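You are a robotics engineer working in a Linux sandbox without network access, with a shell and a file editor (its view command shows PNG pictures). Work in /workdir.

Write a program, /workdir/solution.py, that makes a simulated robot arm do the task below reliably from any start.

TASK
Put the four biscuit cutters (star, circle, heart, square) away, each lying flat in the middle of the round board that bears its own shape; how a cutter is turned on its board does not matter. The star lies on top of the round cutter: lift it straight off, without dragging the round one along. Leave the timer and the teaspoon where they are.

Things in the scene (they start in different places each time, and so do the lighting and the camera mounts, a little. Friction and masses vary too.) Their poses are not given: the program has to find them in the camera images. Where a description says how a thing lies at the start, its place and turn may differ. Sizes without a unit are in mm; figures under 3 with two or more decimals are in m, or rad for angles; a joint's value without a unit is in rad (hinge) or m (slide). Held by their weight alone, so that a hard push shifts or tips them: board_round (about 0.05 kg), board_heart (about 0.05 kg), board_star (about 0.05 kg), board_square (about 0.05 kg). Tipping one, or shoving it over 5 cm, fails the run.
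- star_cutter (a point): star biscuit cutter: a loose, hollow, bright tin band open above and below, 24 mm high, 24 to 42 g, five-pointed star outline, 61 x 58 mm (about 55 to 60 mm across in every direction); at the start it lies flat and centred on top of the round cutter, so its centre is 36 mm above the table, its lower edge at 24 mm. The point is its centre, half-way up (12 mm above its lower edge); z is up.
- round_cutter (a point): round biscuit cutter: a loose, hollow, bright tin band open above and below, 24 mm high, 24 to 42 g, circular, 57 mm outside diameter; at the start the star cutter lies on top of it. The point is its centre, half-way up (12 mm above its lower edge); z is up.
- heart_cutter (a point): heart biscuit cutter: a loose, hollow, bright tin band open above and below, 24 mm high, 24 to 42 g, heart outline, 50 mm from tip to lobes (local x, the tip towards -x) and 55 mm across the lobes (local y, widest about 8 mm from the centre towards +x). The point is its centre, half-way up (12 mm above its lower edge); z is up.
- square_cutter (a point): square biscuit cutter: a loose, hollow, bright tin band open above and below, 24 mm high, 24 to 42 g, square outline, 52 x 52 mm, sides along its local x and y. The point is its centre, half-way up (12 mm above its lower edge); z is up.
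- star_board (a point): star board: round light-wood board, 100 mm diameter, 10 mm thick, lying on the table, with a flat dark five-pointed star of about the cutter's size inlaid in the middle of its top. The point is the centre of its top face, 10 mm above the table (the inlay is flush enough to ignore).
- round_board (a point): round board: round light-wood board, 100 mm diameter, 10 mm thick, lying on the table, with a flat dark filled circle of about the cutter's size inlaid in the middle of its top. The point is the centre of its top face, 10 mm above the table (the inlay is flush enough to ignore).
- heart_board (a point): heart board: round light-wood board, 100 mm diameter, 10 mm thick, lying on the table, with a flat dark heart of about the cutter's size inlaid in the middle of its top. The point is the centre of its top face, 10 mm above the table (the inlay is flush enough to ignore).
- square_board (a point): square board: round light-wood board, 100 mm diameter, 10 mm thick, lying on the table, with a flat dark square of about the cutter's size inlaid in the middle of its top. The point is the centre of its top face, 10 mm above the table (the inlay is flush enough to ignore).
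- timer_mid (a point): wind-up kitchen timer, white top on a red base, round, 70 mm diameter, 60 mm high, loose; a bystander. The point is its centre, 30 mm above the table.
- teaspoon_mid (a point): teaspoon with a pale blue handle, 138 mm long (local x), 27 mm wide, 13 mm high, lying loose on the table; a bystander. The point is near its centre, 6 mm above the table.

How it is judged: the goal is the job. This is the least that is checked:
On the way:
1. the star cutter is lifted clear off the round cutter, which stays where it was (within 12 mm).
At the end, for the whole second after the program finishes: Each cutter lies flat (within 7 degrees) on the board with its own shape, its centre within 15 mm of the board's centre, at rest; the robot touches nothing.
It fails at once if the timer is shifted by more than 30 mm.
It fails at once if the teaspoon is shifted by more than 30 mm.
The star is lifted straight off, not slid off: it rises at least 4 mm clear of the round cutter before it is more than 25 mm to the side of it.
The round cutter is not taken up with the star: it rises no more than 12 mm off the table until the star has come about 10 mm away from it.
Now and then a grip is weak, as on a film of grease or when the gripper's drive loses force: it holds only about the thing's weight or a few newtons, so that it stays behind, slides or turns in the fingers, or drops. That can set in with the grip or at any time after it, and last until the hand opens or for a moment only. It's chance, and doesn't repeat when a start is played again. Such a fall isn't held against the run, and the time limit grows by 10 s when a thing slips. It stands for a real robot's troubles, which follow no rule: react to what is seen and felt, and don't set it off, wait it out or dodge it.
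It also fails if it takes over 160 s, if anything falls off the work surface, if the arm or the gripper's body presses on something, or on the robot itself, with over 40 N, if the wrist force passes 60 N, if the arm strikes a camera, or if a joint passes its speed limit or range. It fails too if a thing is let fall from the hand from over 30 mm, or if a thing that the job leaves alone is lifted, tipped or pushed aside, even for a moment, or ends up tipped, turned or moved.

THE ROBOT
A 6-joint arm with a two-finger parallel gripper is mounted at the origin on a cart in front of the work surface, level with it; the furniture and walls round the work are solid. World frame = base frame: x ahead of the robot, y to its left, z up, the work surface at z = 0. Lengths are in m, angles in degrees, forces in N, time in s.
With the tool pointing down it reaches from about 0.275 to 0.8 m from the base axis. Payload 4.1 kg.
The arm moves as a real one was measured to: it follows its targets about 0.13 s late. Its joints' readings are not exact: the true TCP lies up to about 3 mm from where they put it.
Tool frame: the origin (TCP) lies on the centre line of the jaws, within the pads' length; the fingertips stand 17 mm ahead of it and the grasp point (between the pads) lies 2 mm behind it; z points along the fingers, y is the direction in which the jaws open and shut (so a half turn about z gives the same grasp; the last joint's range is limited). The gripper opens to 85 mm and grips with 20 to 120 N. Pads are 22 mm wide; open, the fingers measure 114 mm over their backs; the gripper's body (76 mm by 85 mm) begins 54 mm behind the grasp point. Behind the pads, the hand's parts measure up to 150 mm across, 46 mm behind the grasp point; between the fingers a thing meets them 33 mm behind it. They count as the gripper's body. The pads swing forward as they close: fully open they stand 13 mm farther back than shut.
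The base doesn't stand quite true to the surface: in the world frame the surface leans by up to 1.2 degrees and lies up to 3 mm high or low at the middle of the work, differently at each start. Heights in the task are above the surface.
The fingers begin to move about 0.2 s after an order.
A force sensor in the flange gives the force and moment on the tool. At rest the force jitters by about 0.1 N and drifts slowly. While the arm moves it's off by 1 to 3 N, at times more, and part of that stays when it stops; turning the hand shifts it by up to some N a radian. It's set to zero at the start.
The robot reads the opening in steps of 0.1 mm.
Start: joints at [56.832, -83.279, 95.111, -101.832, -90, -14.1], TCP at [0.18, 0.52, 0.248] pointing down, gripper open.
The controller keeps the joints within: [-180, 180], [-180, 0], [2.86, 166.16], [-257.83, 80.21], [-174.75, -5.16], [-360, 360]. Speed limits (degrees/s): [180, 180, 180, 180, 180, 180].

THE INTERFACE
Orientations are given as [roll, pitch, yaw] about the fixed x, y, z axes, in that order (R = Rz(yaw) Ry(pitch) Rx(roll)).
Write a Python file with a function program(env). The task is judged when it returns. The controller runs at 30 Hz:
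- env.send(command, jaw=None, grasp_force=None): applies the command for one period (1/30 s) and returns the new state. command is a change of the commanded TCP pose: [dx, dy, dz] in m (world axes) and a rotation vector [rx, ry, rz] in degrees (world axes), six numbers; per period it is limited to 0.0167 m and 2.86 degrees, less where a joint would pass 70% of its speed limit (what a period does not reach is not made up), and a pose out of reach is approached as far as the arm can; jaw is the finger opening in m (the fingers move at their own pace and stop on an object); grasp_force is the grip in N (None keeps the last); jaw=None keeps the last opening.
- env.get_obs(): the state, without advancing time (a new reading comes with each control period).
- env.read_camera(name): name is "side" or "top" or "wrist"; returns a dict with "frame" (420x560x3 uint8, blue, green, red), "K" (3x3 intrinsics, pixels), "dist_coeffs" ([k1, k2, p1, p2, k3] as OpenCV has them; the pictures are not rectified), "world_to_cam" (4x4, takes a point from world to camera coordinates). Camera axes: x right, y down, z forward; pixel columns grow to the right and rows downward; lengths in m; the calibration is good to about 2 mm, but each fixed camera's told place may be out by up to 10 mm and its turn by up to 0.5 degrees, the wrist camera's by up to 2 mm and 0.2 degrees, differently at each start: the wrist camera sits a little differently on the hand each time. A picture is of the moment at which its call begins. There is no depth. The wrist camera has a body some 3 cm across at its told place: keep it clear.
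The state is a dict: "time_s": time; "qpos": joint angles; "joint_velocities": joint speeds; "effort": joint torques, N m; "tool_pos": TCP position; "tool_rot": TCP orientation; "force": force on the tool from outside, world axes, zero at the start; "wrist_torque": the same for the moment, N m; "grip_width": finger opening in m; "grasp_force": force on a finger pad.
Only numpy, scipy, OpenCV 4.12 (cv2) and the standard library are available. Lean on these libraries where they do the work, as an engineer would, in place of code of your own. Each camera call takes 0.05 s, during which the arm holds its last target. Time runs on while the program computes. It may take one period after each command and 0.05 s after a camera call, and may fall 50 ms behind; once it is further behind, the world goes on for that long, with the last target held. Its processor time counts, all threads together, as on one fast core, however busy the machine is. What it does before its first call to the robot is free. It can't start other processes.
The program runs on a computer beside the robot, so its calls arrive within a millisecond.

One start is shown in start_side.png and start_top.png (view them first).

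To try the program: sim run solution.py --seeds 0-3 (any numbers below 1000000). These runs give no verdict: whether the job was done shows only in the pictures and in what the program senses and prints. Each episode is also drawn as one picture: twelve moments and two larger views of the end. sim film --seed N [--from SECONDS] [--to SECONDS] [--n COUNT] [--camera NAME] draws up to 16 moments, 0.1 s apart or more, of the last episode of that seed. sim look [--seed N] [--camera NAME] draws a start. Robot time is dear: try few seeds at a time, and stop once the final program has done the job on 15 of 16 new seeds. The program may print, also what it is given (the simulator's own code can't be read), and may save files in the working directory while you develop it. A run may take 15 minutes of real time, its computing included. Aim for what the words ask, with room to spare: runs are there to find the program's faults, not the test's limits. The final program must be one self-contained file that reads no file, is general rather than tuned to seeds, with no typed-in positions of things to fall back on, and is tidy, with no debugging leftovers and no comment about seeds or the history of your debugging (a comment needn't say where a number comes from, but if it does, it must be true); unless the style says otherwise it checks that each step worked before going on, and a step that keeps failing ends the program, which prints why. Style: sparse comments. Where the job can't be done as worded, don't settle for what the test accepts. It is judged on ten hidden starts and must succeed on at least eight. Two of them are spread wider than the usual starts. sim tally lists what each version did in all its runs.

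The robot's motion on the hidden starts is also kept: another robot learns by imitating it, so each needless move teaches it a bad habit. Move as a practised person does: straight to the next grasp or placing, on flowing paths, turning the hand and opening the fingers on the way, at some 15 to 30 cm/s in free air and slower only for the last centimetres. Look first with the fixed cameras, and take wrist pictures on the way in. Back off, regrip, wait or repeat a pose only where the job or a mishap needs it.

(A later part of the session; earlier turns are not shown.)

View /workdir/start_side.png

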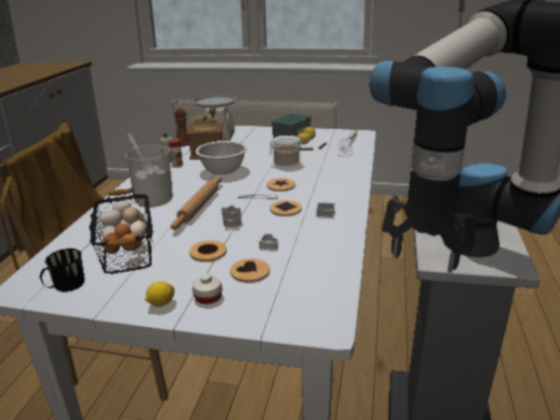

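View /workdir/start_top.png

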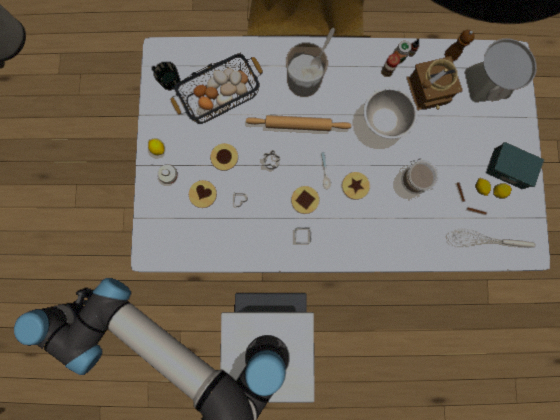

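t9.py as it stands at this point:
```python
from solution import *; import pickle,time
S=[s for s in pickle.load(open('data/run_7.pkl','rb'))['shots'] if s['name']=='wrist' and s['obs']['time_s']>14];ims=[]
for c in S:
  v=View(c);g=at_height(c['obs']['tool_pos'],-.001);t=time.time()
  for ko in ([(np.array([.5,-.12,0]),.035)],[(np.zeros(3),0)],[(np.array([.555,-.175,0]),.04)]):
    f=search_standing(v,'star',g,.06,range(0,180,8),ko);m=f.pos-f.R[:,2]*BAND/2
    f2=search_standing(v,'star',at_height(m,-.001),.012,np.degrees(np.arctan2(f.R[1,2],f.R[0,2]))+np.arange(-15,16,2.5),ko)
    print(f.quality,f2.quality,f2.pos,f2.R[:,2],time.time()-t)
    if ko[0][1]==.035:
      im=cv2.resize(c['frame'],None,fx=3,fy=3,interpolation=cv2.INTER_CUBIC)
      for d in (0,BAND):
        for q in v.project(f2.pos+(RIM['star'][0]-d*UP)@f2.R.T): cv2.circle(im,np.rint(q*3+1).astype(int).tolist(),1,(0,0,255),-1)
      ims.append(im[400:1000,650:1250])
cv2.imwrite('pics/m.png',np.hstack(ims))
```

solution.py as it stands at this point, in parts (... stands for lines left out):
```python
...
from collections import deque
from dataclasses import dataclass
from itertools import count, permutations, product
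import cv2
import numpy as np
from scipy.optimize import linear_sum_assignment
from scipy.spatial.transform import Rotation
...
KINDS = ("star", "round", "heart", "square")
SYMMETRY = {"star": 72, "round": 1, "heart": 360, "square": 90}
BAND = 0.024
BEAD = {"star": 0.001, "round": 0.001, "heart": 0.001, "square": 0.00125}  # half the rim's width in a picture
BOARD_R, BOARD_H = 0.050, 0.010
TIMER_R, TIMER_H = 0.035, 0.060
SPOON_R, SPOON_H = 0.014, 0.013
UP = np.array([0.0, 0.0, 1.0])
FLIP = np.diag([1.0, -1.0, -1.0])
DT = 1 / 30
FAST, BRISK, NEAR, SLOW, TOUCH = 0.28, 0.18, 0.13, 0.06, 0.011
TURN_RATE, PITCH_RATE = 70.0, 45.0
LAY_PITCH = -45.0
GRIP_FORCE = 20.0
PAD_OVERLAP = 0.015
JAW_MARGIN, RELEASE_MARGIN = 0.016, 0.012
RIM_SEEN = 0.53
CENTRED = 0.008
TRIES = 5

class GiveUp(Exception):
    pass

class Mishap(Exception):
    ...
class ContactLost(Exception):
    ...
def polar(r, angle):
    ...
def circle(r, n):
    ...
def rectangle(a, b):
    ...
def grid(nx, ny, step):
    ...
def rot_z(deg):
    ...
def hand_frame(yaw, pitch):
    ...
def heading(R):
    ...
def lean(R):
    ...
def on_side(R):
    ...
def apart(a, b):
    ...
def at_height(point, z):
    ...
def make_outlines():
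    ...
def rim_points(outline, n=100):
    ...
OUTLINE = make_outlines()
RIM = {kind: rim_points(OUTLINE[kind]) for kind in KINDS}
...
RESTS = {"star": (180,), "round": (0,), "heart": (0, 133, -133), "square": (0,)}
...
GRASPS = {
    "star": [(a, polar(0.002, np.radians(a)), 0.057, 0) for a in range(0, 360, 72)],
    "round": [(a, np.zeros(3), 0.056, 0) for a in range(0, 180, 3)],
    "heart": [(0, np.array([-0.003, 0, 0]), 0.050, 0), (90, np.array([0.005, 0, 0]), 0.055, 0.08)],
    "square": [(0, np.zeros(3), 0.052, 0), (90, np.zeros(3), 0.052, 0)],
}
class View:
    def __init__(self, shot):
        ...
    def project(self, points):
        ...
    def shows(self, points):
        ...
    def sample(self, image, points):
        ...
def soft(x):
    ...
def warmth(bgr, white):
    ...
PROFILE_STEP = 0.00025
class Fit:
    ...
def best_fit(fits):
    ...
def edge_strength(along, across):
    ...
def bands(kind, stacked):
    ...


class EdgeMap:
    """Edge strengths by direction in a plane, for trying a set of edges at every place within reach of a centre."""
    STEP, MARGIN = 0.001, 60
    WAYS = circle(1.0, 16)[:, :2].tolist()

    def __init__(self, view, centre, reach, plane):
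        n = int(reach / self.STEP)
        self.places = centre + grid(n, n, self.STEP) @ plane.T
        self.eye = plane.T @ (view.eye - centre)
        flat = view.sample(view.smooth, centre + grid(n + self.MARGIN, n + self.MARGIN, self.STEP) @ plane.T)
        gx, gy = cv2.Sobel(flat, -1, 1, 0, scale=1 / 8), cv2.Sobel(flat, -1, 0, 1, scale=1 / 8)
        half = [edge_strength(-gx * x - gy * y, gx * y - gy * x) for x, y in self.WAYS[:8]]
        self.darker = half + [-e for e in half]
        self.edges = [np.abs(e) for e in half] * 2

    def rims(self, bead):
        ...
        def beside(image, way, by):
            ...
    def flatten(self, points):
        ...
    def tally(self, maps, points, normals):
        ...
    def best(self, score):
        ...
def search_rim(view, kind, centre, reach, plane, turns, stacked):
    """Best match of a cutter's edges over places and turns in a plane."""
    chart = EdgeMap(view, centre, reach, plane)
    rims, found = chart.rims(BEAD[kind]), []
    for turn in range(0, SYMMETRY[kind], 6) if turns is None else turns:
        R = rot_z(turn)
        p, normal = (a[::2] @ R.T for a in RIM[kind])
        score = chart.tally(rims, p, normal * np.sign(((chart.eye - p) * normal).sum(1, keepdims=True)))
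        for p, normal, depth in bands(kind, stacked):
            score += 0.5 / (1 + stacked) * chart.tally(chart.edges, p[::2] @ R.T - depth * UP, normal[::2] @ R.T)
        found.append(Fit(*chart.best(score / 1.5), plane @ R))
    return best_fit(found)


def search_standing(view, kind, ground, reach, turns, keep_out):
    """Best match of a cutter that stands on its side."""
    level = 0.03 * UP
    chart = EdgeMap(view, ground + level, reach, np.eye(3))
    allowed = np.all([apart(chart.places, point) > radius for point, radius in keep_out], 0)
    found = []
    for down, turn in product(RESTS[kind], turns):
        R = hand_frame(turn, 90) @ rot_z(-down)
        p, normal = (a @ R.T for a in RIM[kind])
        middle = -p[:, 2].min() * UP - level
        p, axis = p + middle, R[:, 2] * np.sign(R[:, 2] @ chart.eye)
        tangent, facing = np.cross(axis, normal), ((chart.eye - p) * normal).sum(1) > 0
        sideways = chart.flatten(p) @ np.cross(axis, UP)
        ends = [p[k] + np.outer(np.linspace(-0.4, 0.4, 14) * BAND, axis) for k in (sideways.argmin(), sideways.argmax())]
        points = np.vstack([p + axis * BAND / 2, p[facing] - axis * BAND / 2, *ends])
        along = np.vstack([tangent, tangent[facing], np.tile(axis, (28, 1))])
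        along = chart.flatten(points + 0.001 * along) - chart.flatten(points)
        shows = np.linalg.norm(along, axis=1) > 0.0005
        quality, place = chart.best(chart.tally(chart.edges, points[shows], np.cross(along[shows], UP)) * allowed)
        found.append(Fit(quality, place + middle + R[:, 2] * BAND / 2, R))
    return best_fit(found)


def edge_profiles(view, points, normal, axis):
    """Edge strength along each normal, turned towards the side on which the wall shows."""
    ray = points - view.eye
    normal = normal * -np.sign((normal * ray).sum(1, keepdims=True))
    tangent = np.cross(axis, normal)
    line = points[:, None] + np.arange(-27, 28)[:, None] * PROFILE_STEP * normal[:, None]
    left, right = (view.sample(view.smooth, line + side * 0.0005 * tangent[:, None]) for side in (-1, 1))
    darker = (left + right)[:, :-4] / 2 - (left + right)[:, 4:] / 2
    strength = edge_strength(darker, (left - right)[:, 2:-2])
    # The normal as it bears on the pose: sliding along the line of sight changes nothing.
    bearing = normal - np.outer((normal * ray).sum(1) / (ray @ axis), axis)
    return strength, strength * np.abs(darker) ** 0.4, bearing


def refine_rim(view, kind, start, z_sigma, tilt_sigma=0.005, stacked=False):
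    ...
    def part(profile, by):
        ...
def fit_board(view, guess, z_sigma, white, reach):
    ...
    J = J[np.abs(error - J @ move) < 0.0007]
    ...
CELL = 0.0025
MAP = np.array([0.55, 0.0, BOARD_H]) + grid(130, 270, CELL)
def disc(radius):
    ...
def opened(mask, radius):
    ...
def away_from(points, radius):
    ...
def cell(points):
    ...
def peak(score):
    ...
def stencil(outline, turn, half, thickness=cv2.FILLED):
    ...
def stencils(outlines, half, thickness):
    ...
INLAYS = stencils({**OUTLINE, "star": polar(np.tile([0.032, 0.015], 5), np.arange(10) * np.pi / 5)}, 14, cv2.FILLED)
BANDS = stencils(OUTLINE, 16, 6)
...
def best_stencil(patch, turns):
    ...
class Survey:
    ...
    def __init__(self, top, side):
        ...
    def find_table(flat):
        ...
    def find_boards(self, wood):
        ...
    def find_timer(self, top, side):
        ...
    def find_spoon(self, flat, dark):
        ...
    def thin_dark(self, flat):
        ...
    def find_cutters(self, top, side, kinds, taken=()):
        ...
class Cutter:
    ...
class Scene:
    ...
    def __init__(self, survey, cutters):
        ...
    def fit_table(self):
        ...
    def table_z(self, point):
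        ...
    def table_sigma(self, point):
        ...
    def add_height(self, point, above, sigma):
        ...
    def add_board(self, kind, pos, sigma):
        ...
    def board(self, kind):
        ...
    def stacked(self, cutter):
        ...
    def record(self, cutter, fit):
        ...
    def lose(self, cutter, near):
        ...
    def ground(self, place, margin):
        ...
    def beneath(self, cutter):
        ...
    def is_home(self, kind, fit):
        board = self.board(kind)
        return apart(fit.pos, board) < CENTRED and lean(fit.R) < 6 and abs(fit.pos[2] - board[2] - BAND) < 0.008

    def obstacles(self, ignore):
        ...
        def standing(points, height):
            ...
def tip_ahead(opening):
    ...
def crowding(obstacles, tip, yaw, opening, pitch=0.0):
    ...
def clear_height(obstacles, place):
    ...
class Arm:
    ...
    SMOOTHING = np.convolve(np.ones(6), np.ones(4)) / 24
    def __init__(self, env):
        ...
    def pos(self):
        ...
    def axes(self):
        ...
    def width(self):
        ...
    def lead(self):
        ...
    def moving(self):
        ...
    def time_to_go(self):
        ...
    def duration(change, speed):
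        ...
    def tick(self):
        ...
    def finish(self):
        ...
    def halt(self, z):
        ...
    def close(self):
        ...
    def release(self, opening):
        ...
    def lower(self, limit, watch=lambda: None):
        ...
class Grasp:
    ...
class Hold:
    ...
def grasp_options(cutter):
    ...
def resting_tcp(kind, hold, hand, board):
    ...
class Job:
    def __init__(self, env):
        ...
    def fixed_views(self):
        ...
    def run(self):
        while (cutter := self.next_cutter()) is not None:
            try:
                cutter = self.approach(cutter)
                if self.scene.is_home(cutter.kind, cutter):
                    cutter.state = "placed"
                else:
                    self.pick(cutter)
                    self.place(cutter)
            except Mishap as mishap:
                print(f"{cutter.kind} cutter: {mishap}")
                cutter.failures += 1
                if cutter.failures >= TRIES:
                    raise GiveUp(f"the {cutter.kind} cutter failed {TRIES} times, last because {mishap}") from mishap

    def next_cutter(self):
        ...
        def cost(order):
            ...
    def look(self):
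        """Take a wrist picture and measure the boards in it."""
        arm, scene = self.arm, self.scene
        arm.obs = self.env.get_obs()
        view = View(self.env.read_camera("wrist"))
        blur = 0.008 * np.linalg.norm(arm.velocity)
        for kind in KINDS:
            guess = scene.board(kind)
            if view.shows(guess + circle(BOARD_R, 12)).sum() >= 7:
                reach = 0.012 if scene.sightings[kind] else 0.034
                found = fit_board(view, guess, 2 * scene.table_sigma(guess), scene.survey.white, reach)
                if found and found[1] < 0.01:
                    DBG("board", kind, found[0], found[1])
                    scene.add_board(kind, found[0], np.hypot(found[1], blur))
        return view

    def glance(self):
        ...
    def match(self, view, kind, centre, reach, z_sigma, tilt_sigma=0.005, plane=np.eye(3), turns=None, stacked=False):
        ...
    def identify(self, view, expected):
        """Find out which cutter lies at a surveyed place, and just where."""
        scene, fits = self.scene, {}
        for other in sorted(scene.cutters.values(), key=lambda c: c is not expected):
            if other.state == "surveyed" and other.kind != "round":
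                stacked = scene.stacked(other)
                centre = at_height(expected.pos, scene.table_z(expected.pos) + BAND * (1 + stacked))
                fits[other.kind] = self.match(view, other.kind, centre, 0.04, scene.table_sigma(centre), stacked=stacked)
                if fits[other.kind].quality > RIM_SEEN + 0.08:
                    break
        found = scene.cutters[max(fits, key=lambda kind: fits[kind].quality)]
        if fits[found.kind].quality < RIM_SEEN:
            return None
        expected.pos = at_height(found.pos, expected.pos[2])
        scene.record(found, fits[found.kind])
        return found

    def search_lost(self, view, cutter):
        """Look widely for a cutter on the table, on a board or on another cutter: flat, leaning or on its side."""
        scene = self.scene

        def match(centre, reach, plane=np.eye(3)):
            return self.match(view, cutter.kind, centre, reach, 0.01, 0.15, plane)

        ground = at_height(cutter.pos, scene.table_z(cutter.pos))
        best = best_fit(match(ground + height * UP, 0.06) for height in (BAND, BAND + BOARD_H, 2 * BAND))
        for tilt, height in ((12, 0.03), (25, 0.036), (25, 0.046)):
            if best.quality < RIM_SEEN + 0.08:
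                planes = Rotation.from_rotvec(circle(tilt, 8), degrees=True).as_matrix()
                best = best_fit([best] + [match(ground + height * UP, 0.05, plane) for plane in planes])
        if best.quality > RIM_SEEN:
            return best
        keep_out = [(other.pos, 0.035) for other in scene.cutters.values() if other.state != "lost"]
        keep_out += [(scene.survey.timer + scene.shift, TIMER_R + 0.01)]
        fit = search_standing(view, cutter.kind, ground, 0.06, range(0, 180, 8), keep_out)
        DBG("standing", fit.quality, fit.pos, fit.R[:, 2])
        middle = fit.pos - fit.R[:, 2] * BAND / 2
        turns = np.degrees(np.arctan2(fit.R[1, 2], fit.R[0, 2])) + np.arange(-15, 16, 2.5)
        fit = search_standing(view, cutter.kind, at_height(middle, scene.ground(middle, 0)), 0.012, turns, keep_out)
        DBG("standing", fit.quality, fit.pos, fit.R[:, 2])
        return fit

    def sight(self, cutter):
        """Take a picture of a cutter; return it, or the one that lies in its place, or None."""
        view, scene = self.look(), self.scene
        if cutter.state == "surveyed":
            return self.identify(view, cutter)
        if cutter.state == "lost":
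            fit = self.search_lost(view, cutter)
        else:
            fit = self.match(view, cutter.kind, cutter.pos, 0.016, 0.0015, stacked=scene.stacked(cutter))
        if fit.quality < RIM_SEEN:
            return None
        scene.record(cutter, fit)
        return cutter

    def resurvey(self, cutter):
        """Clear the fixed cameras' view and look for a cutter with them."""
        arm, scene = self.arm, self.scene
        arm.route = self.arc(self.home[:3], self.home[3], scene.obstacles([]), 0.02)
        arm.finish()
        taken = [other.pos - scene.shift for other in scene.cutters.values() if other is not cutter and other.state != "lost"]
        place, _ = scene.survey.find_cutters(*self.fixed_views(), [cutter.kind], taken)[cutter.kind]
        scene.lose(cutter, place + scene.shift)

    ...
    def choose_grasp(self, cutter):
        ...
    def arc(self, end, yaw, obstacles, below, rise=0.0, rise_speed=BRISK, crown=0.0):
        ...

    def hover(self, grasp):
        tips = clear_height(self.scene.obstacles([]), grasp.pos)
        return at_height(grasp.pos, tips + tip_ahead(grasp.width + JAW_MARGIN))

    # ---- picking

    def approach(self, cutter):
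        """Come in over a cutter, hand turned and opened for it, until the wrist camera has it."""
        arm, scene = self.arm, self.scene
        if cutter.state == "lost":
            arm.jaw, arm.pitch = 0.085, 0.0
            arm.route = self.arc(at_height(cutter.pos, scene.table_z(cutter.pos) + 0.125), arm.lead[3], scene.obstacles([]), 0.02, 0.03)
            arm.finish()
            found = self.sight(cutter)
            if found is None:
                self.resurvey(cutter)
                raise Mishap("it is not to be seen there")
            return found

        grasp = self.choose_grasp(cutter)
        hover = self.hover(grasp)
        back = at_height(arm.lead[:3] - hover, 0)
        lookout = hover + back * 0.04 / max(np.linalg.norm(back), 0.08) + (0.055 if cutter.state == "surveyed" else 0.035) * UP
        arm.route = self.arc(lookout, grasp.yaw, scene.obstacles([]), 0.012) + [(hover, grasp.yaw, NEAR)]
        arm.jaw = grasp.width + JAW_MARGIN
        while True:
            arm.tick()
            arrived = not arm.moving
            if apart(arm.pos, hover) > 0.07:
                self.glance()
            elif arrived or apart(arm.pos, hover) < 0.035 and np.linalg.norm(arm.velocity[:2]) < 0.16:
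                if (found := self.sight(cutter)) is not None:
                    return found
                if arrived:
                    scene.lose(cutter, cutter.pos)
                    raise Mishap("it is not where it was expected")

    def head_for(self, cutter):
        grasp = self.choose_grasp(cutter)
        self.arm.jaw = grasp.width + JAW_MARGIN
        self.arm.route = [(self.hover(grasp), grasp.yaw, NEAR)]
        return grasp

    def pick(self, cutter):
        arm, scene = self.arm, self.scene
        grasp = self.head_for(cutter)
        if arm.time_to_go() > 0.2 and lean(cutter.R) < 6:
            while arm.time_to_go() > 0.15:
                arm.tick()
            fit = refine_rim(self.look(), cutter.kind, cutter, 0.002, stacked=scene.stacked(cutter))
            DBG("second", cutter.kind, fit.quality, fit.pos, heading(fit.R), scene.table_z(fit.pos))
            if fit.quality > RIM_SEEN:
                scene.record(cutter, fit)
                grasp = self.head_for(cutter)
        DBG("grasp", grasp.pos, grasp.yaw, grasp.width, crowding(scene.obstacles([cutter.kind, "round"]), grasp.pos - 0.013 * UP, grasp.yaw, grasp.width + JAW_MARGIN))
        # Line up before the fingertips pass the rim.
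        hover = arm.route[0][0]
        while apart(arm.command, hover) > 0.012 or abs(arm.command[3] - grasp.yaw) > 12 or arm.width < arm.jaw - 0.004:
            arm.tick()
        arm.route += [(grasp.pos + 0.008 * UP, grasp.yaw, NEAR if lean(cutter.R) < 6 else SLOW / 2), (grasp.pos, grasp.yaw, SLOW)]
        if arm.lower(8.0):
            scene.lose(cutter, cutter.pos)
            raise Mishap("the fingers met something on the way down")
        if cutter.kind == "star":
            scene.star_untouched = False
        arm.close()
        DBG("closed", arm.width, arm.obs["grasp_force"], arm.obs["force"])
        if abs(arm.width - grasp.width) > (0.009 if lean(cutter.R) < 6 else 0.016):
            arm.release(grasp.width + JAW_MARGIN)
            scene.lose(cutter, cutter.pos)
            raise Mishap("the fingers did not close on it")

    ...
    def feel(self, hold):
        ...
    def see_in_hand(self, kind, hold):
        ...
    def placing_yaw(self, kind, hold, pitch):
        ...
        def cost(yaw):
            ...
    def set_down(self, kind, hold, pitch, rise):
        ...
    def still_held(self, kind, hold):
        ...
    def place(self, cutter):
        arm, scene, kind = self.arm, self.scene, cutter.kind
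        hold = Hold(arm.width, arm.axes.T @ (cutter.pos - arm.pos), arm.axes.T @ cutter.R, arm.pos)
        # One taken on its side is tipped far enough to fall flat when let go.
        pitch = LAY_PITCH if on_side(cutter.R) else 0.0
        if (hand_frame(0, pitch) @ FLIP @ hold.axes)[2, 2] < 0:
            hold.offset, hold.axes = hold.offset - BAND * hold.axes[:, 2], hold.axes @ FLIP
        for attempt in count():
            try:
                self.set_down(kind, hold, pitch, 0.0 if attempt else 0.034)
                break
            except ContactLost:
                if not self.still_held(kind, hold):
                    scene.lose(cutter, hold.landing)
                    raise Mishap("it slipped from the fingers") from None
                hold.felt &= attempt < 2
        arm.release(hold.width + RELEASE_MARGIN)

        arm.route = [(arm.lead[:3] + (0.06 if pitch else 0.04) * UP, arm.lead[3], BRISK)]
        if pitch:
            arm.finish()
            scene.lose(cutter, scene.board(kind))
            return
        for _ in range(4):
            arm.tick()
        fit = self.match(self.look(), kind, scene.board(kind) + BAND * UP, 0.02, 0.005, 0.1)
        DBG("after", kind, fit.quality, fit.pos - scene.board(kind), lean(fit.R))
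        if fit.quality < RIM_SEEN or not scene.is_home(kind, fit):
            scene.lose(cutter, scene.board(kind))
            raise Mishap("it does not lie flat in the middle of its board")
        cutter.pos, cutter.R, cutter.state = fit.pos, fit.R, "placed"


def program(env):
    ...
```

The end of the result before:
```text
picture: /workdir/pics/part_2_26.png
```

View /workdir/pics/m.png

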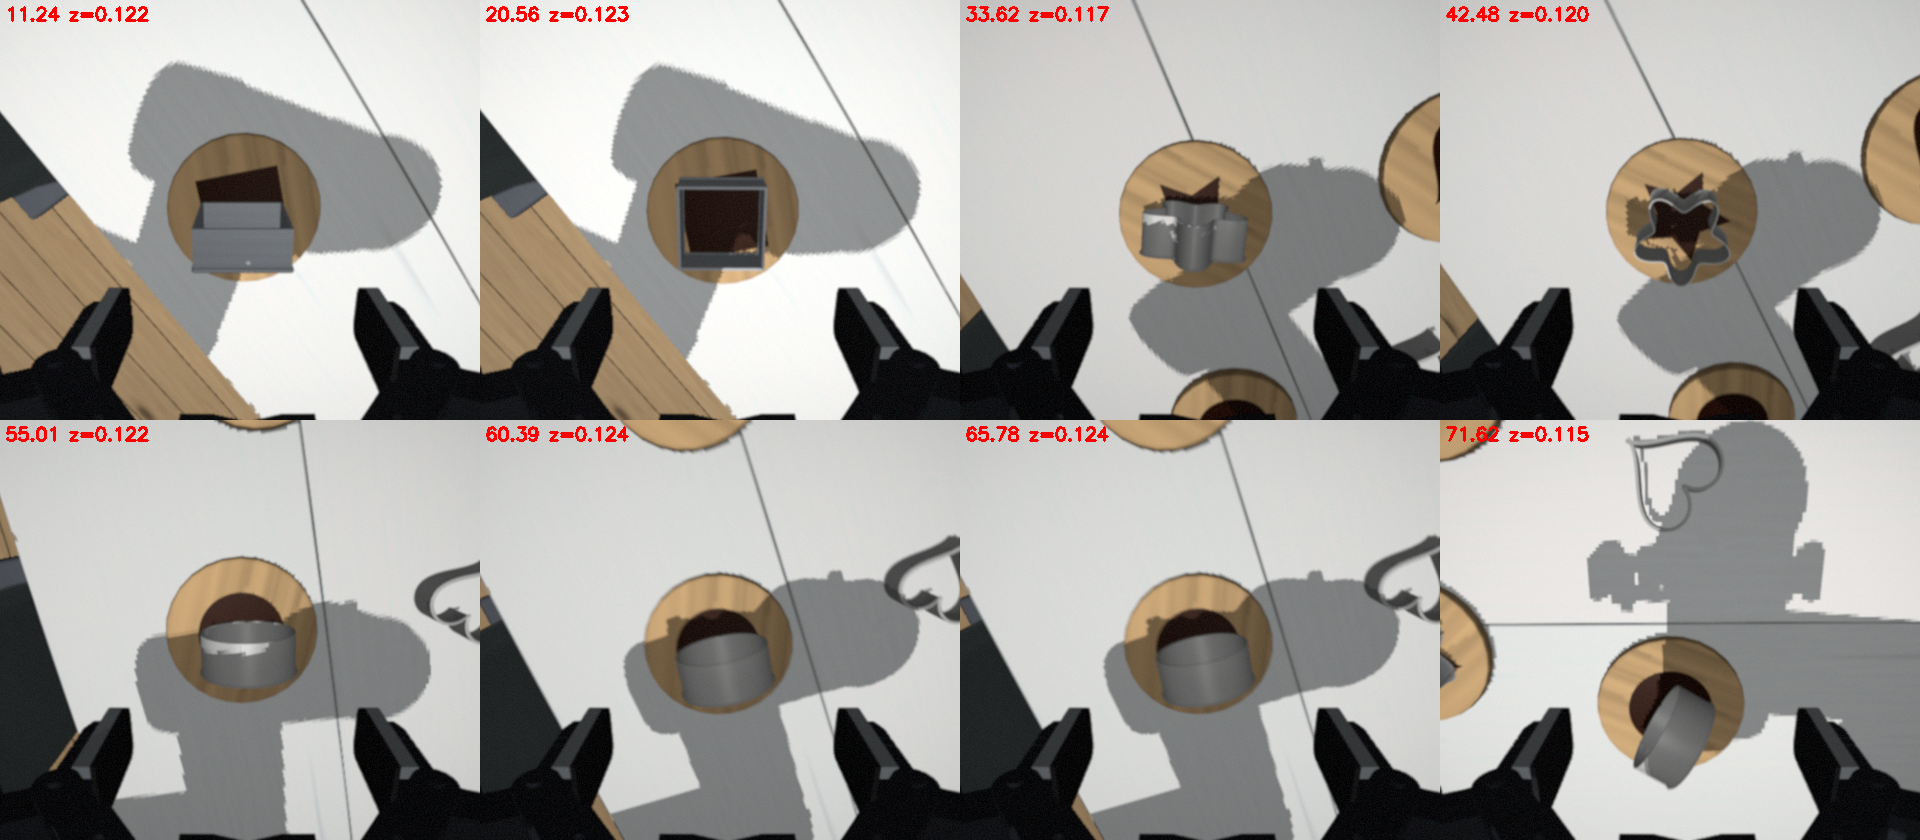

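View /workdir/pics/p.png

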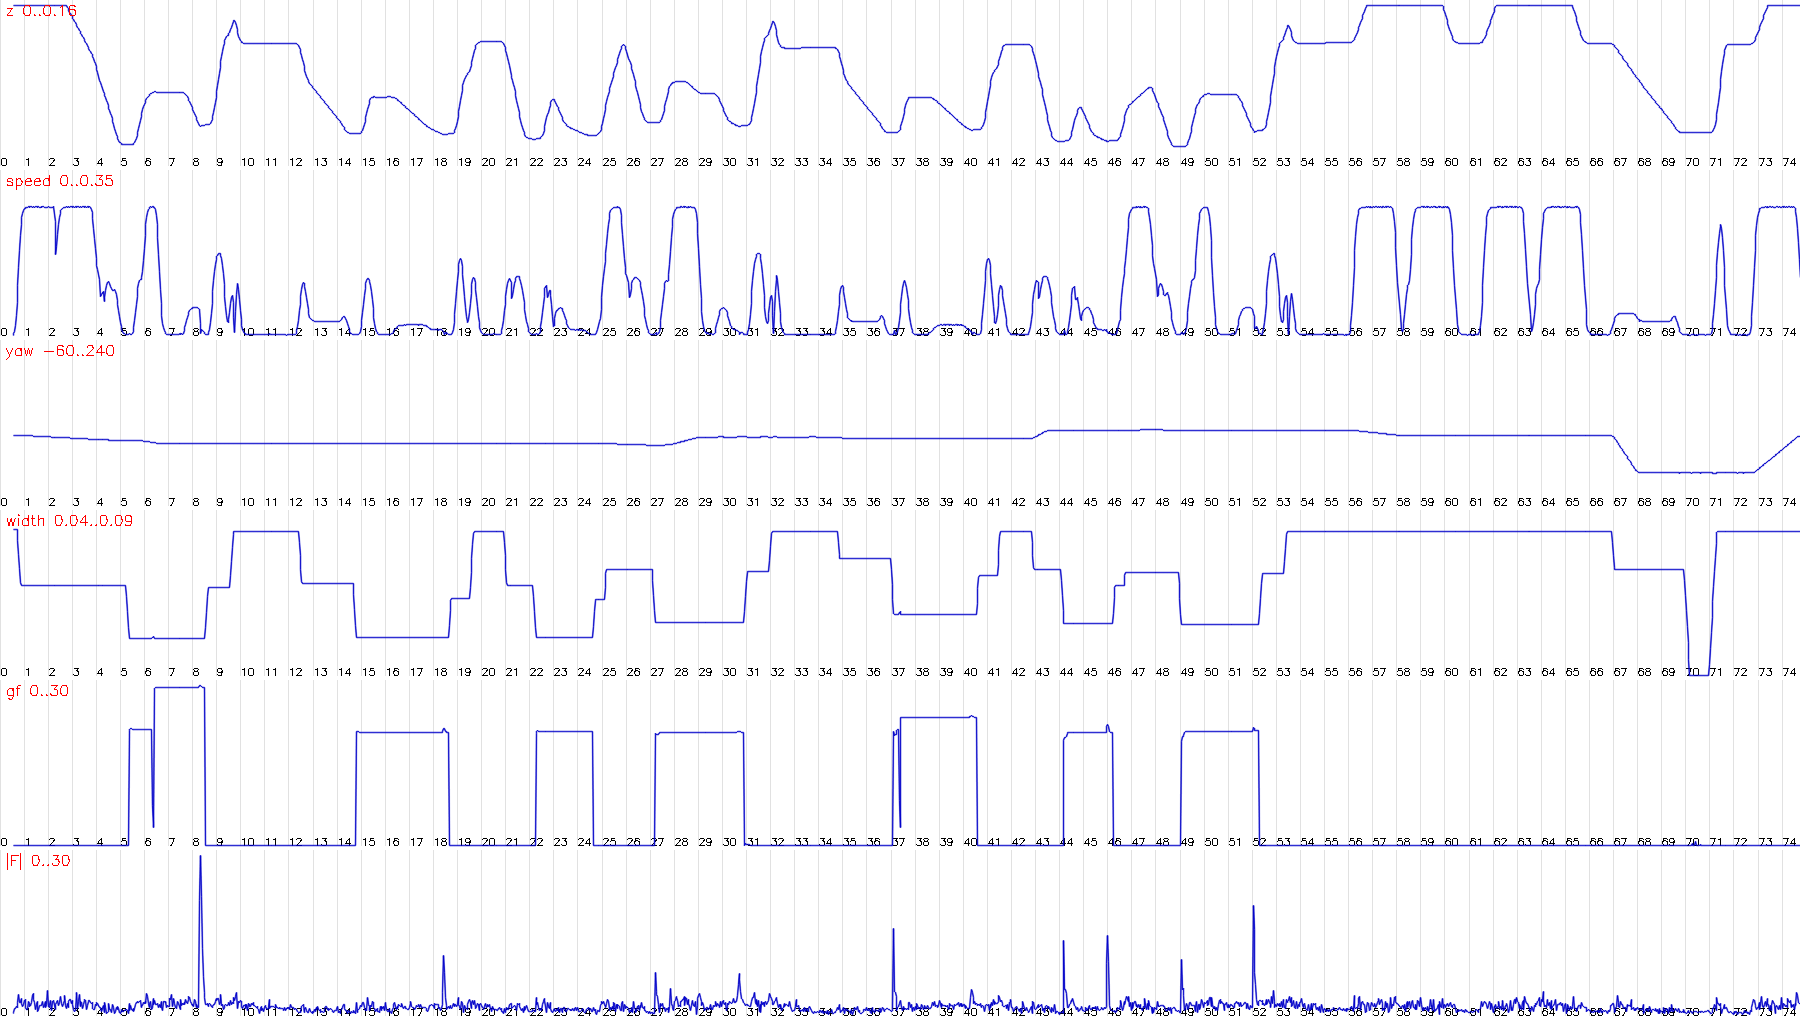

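```bash
cd /workdir; cat > edit5.py <<'E'
s=open('solution.py').read()
def rep(a,b):
    global s
    assert s.count(a)==1,(a,s.count(a)); s=s.replace(a,b)
def between(a,b,new):
    global s
    i=s.index(a);j=s.index(b,i);s=s[:i]+new+s[j:]
between('def search_standing','def edge_profiles','''def search_standing(view, kind, ground, reach, turns, allowed):
    """Best match of a cutter that stands on its side: both its rims and both its ends have to show."""
    level = 0.03 * UP
    chart = EdgeMap(view, ground + level, reach, np.eye(3))
    mask, found = allowed(chart.places), []
    for down, turn in product(RESTS[kind], turns):
        R = hand_frame(turn, 90) @ rot_z(-down)
        p, normal = (a @ R.T for a in RIM[kind])
        middle = -p[:, 2].min() * UP - level
        p, axis = p + middle, R[:, 2] * np.sign(R[:, 2] @ chart.eye)
        tangent, facing = np.cross(axis, normal), ((chart.eye - p) * normal).sum(1) > 0
        sideways = chart.flatten(p) @ np.cross(axis, UP)
        curves = [(p + axis * BAND / 2, tangent, 0.35), (p[facing] - axis * BAND / 2, tangent[facing], 0.35)]
        curves += [(p[k] + np.outer(np.linspace(-0.4, 0.4, 14) * BAND, axis), axis, 0.15) for k in (sideways.argmin(), sideways.argmax())]
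        score = mask
        for points, along, share in curves:
            along = chart.flatten(points + 0.001 * along) - chart.flatten(points)
            shows = np.linalg.norm(along, axis=1) > 0.0005
            score = score * chart.tally(chart.edges, points[shows], np.cross(along[shows], UP)) ** share
        quality, place = chart.best(score)
        found.append(Fit(quality, place + middle + R[:, 2] * BAND / 2, R))
    return best_fit(found)


''')
between('    def search_lost','    def sight','''    def search_lost(self, view, cutter):
        """Look widely for a cutter on the table, on a board or on another cutter: flat, leaning or on its side."""
        scene, kind = self.scene, cutter.kind
        table = at_height(cutter.pos, scene.table_z(cutter.pos))
        others = [other for other in scene.cutters.values() if other.state != "lost"]

        def match(height, reach, plane=np.eye(3)):
            return self.match(view, kind, table + height * UP, reach, 0.01, 0.15, plane)

        best = best_fit(match(height, 0.06) for height in (BAND, BAND + BOARD_H, 2 * BAND))
        for tilt, height in ((12, 0.03), (25, 0.036), (25, 0.046)):
            if best.quality < RIM_SURE:
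                planes = Rotation.from_rotvec(circle(tilt, 8), degrees=True).as_matrix()
                best = best_fit([best] + [match(height, 0.05, plane) for plane in planes])
        if best.quality > RIM_SEEN and lean(best.R) < FLAT:
            # Its apparent size is a poor guide to height if it has turned over; what it lies on is a better one.
            supports = [scene.ground(best.pos, -0.005)] + [other.pos[2] for other in others if apart(other.pos, best.pos) < 0.03]
            z = min(supports, key=lambda support: abs(support + BAND - best.pos[2])) + BAND
            centre = view.eye + (best.pos - view.eye) * (z - view.eye[2]) / (best.pos[2] - view.eye[2])
            return best_fit([self.match(view, kind, centre, 0.008, 0.001, 0.15)])
        if best.quality > RIM_SURE:
            return best
        return best_fit([best, self.find_standing(view, kind, table, others)])

    def find_standing(self, view, kind, table, others):
        scene = self.scene
        keep_out = [(other.pos, 0.035) for other in others] + [(scene.survey.timer + scene.shift, TIMER_R + 0.01)]

        def allowed(places):
            tin = warmth(view.sample(view.bgr, places + 0.015 * UP), scene.survey.white) < 0.08
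            return np.all([tin] + [apart(places, point) > radius for point, radius in keep_out], 0)

        fits = []
        for ground in (table, table + BOARD_H * UP):
            fit = search_standing(view, kind, ground, 0.06, range(0, 180, 6), allowed)
            middle = fit.pos - fit.R[:, 2] * BAND / 2
            turns = np.degrees(np.arctan2(fit.R[1, 2], fit.R[0, 2])) + np.arange(-12, 13, 2)
            fits.append(search_standing(view, kind, at_height(middle, scene.ground(middle, 0)), 0.012, turns, allowed))
            DBG("standing", fit.quality, fits[-1].quality, fits[-1].pos, fits[-1].R[:, 2])
        return best_fit(fits)

''')
rep('return best_fit([self.match(view, kind, centre, 0.008, 0.001, 0.15)])','return self.match(view, kind, centre, 0.008, 0.001, 0.15)')
rep('RIM_SEEN = 0.53','RIM_SEEN, RIM_SURE = 0.53, 0.61\nFLAT = 6.0')
rep('RIM_SEEN + 0.08','RIM_SURE')
s=s.replace('lean(cutter.R) < 6','lean(cutter.R) < FLAT').replace('lean(fit.R) < 6','lean(fit.R) < FLAT')
rep('''            arm.route = self.arc(at_height(cutter.pos, scene.table_z(cutter.pos) + 0.125), arm.lead[3], scene.obstacles([]), 0.02, 0.03)
''','''            lookout = at_height(cutter.pos, scene.table_z(cutter.pos) + 0.125)
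            arm.route = self.arc(lookout, arm.lead[3], scene.obstacles([]), 0.02, min(0.04, lookout[2] - arm.lead[2]))
''')
rep('0.02, 0.005, 0.1)','0.02, 0.002, 0.1)')
open('solution.py','w').write(s)
E
python3 edit5.py
cat > t9.py <<'E'
from solution import *; import pickle,time,solution,types
solution.DBG=lambda *a:print('   ',a[1:3])
ims=[]
for run,t,kind,z,b in ((7,14.5,'star',-.001,0),(7,21.8,'star',-.001,0),(8,11.2,'square',-.001,1),(8,33.6,'star',-.004,1),(8,55,'round',-.003,1),(8,60.4,'round',-.003,1),(8,71.6,'round',-.003,1),(8,20.5,'round',-.001,1),(8,4.06,'heart',-.001,0),(5,10.7,'round',.008,0),(5,16.9,'square',.003,0),(5,16.9,'round',.003,0)):
  L=pickle.load(open(f'data/run_{run}.pkl','rb'))['shots'];c=min([s for s in L if s['name']=='wrist'],key=lambda s:abs(s['obs']['time_s']-t))
  v=View(c);g=at_height(c['obs']['tool_pos'],z)
  J=types.SimpleNamespace(scene=types.SimpleNamespace(shift=0,survey=types.SimpleNamespace(timer=np.zeros(3),white=np.median(L[0]['frame'][150:250,150:400].reshape(-1,3),0)),ground=lambda p,m:z+.01*b))
  t0=time.time();f=Job.find_standing(J,v,kind,g,[]);print(run,t,kind,round(f.quality,2),round(time.time()-t0,2))
  im=cv2.resize(c['frame'],None,fx=2,fy=2,interpolation=cv2.INTER_CUBIC)
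  for d in (0,BAND):
    for q in v.project(f.pos+(RIM[kind][0]-d*UP)@f.R.T): cv2.circle(im,np.rint(q*2+.5).astype(int).tolist(),1,(0,0,255),-1)
  ims.append(im[250:730,330:800])
cv2.imwrite('pics/m.png',np.vstack([np.hstack(ims[i:i+4]) for i in (0,4,8)]))
E
python3 t9.py
```

View /workdir/pics/m.png

```text
    (0.5361985564231873, 0.6345059871673584)
    (0.5455629825592041, 0.6450913548469543)
7 14.5 star 0.65 0.1
    (0.5202868580818176, 0.661738395690918)
    (0.5085606575012207, 0.6820837259292603)
7 21.8 star 0.68 0.09
    (0.441584974527359, 0.5383012890815735)
    (0.5171500444412231, 0.5336763262748718)
8 11.2 square 0.54 0.08
    (0.584164559841156, 0.5746833682060242)
    (0.5293228030204773, 0.5747038125991821)
8 33.6 star 0.57 0.09
    (0.5188313126564026, 0.4466261863708496)
    (0.4542562663555145, 0.46058833599090576)
8 55 round 0.46 0.09
    (0.4209511876106262, 0.49337923526763916)
    (0.4557446241378784, 0.4983614683151245)
8 60.4 round 0.5 0.09
    (0.4843670427799225, 0.4323112666606903)
    (0.5507462024688721, 0.6742469668388367)
8 71.6 round 0.67 0.09
    (0.43170663714408875, 0.42880505323410034)
    (0.4061870276927948, 0.4247456192970276)
8 20.5 round 0.43 0.09
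    (0.6124593615531921, 0.6446899771690369)
    (0.668022632598877, 0.6224766969680786)
8 4.06 heart 0.64 0.22
    (0.4997074604034424, 0.49321991205215454)
    (0.4806213676929474, 0.4865736663341522)
5 10.7 round 0.49 0.09
    (0.4386157691478729, 0.4568098783493042)
    (0.47065702080726624, 0.4452214539051056)
5 16.9 square 0.46 0.08
    (0.49797719717025757, 0.42364969849586487)
    (0.47857412695884705, 0.3581853210926056)
5 16.9 round 0.42 0.09
```

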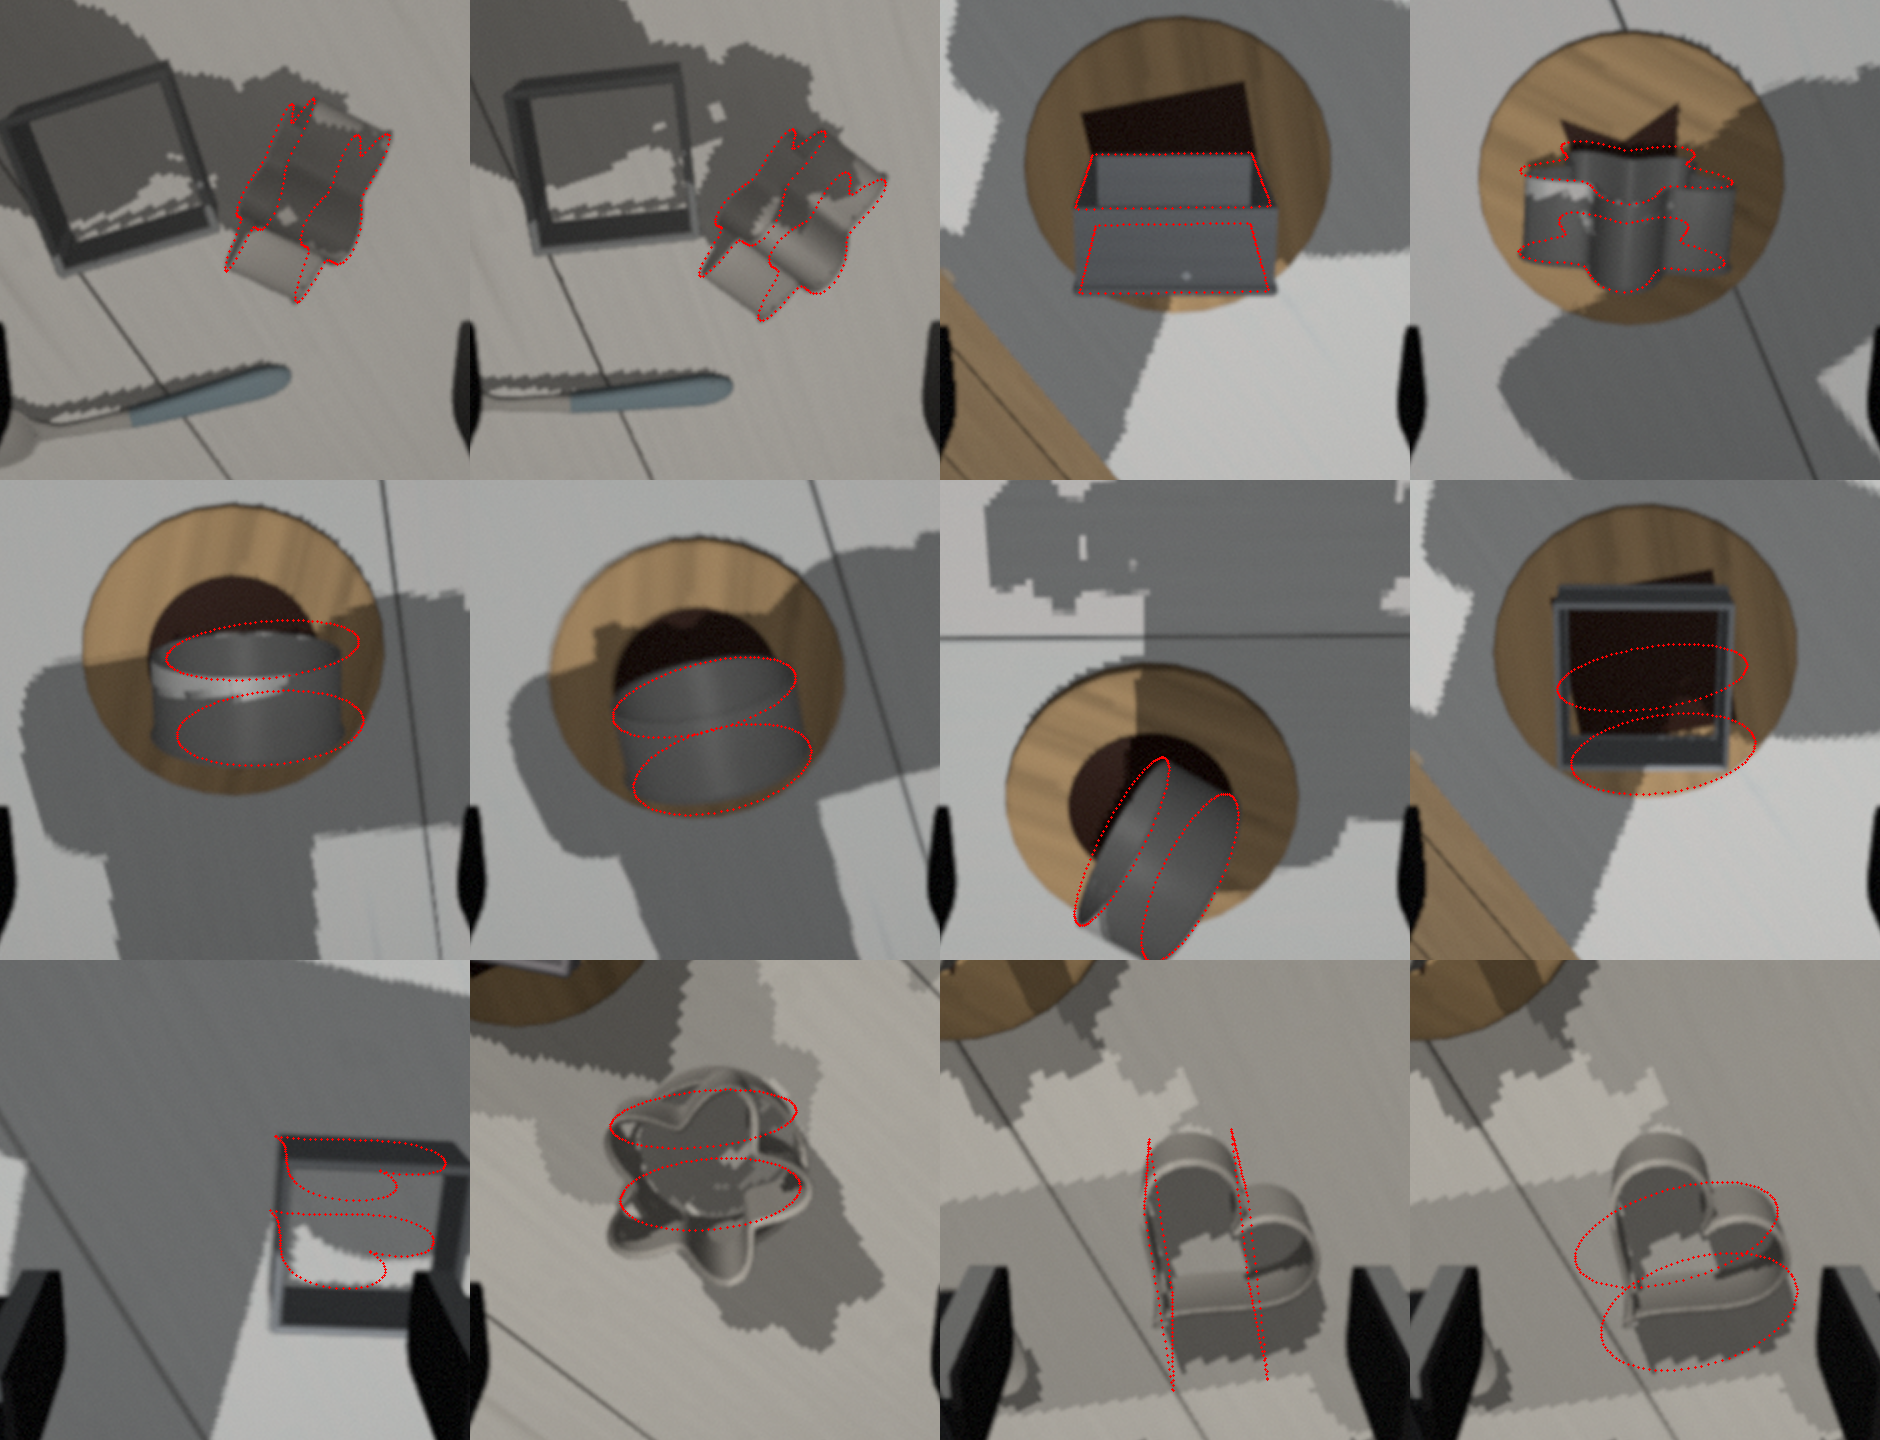

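```bash
cd /workdir; cat > edit6.py <<'E'
s=open('solution.py').read()
def rep(a,b):
    global s
    assert s.count(a)==1,(a,s.count(a)); s=s.replace(a,b)
def between(a,b,new):
    global s
    i=s.index(a);j=s.index(b,i);s=s[:i]+new+s[j:]
rep('def __init__(self, view, centre, reach, plane):','def __init__(self, view, image, centre, reach, plane):')
rep('flat = view.sample(view.smooth, centre + grid(n + self','flat = view.sample(image, centre + grid(n + self')
rep('''scale=1 / 8), cv2.Sobel(flat, -1, 0, 1, scale=1 / 8)
''','''scale=1 / 8), cv2.Sobel(flat, -1, 0, 1, scale=1 / 8)
        if flat.ndim == 3:
            strongest = np.argmax(np.hypot(gx, gy), 2, keepdims=True)
            gx, gy = (np.take_along_axis(g, strongest, 2)[..., 0] for g in (gx, gy))
''')
rep('EdgeMap(view, centre, reach, plane)','EdgeMap(view, view.smooth, centre, reach, plane)')
rep('EdgeMap(view, ground + level,','EdgeMap(view, cv2.GaussianBlur(np.log(view.bgr + 15), (3, 3), 0.8), ground + level,')
between('''        if cutter.state == "lost":
            arm.jaw''','''        grasp = self.choose_grasp(cutter)
        hover''','')
rep('''    def approach(self, cutter):''','''    def recover(self, cutter):
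        """Look down on where a lost cutter should be, from two sides if need be."""
        arm, scene = self.arm, self.scene
        arm.jaw, arm.pitch = 0.085, 0.0
        lookout = at_height(cutter.pos, scene.table_z(cutter.pos) + 0.125)
        for turn in (0, -60 if arm.lead[3] > self.home[3] else 60):
            arm.route = self.arc(lookout, arm.lead[3] + turn, scene.obstacles([]), 0.02, min(0.04, lookout[2] - arm.lead[2]))
            arm.finish()
            if self.sight(cutter):
                return cutter
        self.resurvey(cutter)
        raise Mishap("it is not to be seen there")

    def approach(self, cutter):''')
rep('cutter = self.approach(cutter)','cutter = self.recover(cutter) if cutter.state == "lost" else self.approach(cutter)')
rep('''        arm, scene = self.arm, self.scene
        grasp = self.choose_grasp(cutter)
        hover''','''        arm, scene = self.arm, self.scene
        grasp = self.choose_grasp(cutter)
        hover''')
open('solution.py','w').write(s)
E
python3 edit6.py; python3 t9.py | grep -v '^   '
```

View /workdir/pics/m.png

```text
7 14.5 star 0.64 0.1
7 21.8 star 0.68 0.09
8 11.2 square 0.73 0.09
8 33.6 star 0.72 0.1
8 55 round 0.7 0.1
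8 60.4 round 0.67 0.1
8 71.6 round 0.75 0.09
8 20.5 round 0.48 0.09
8 4.06 heart 0.65 0.22
5 10.7 round 0.49 0.09
5 16.9 square 0.46 0.09
5 16.9 round 0.43 0.1
```

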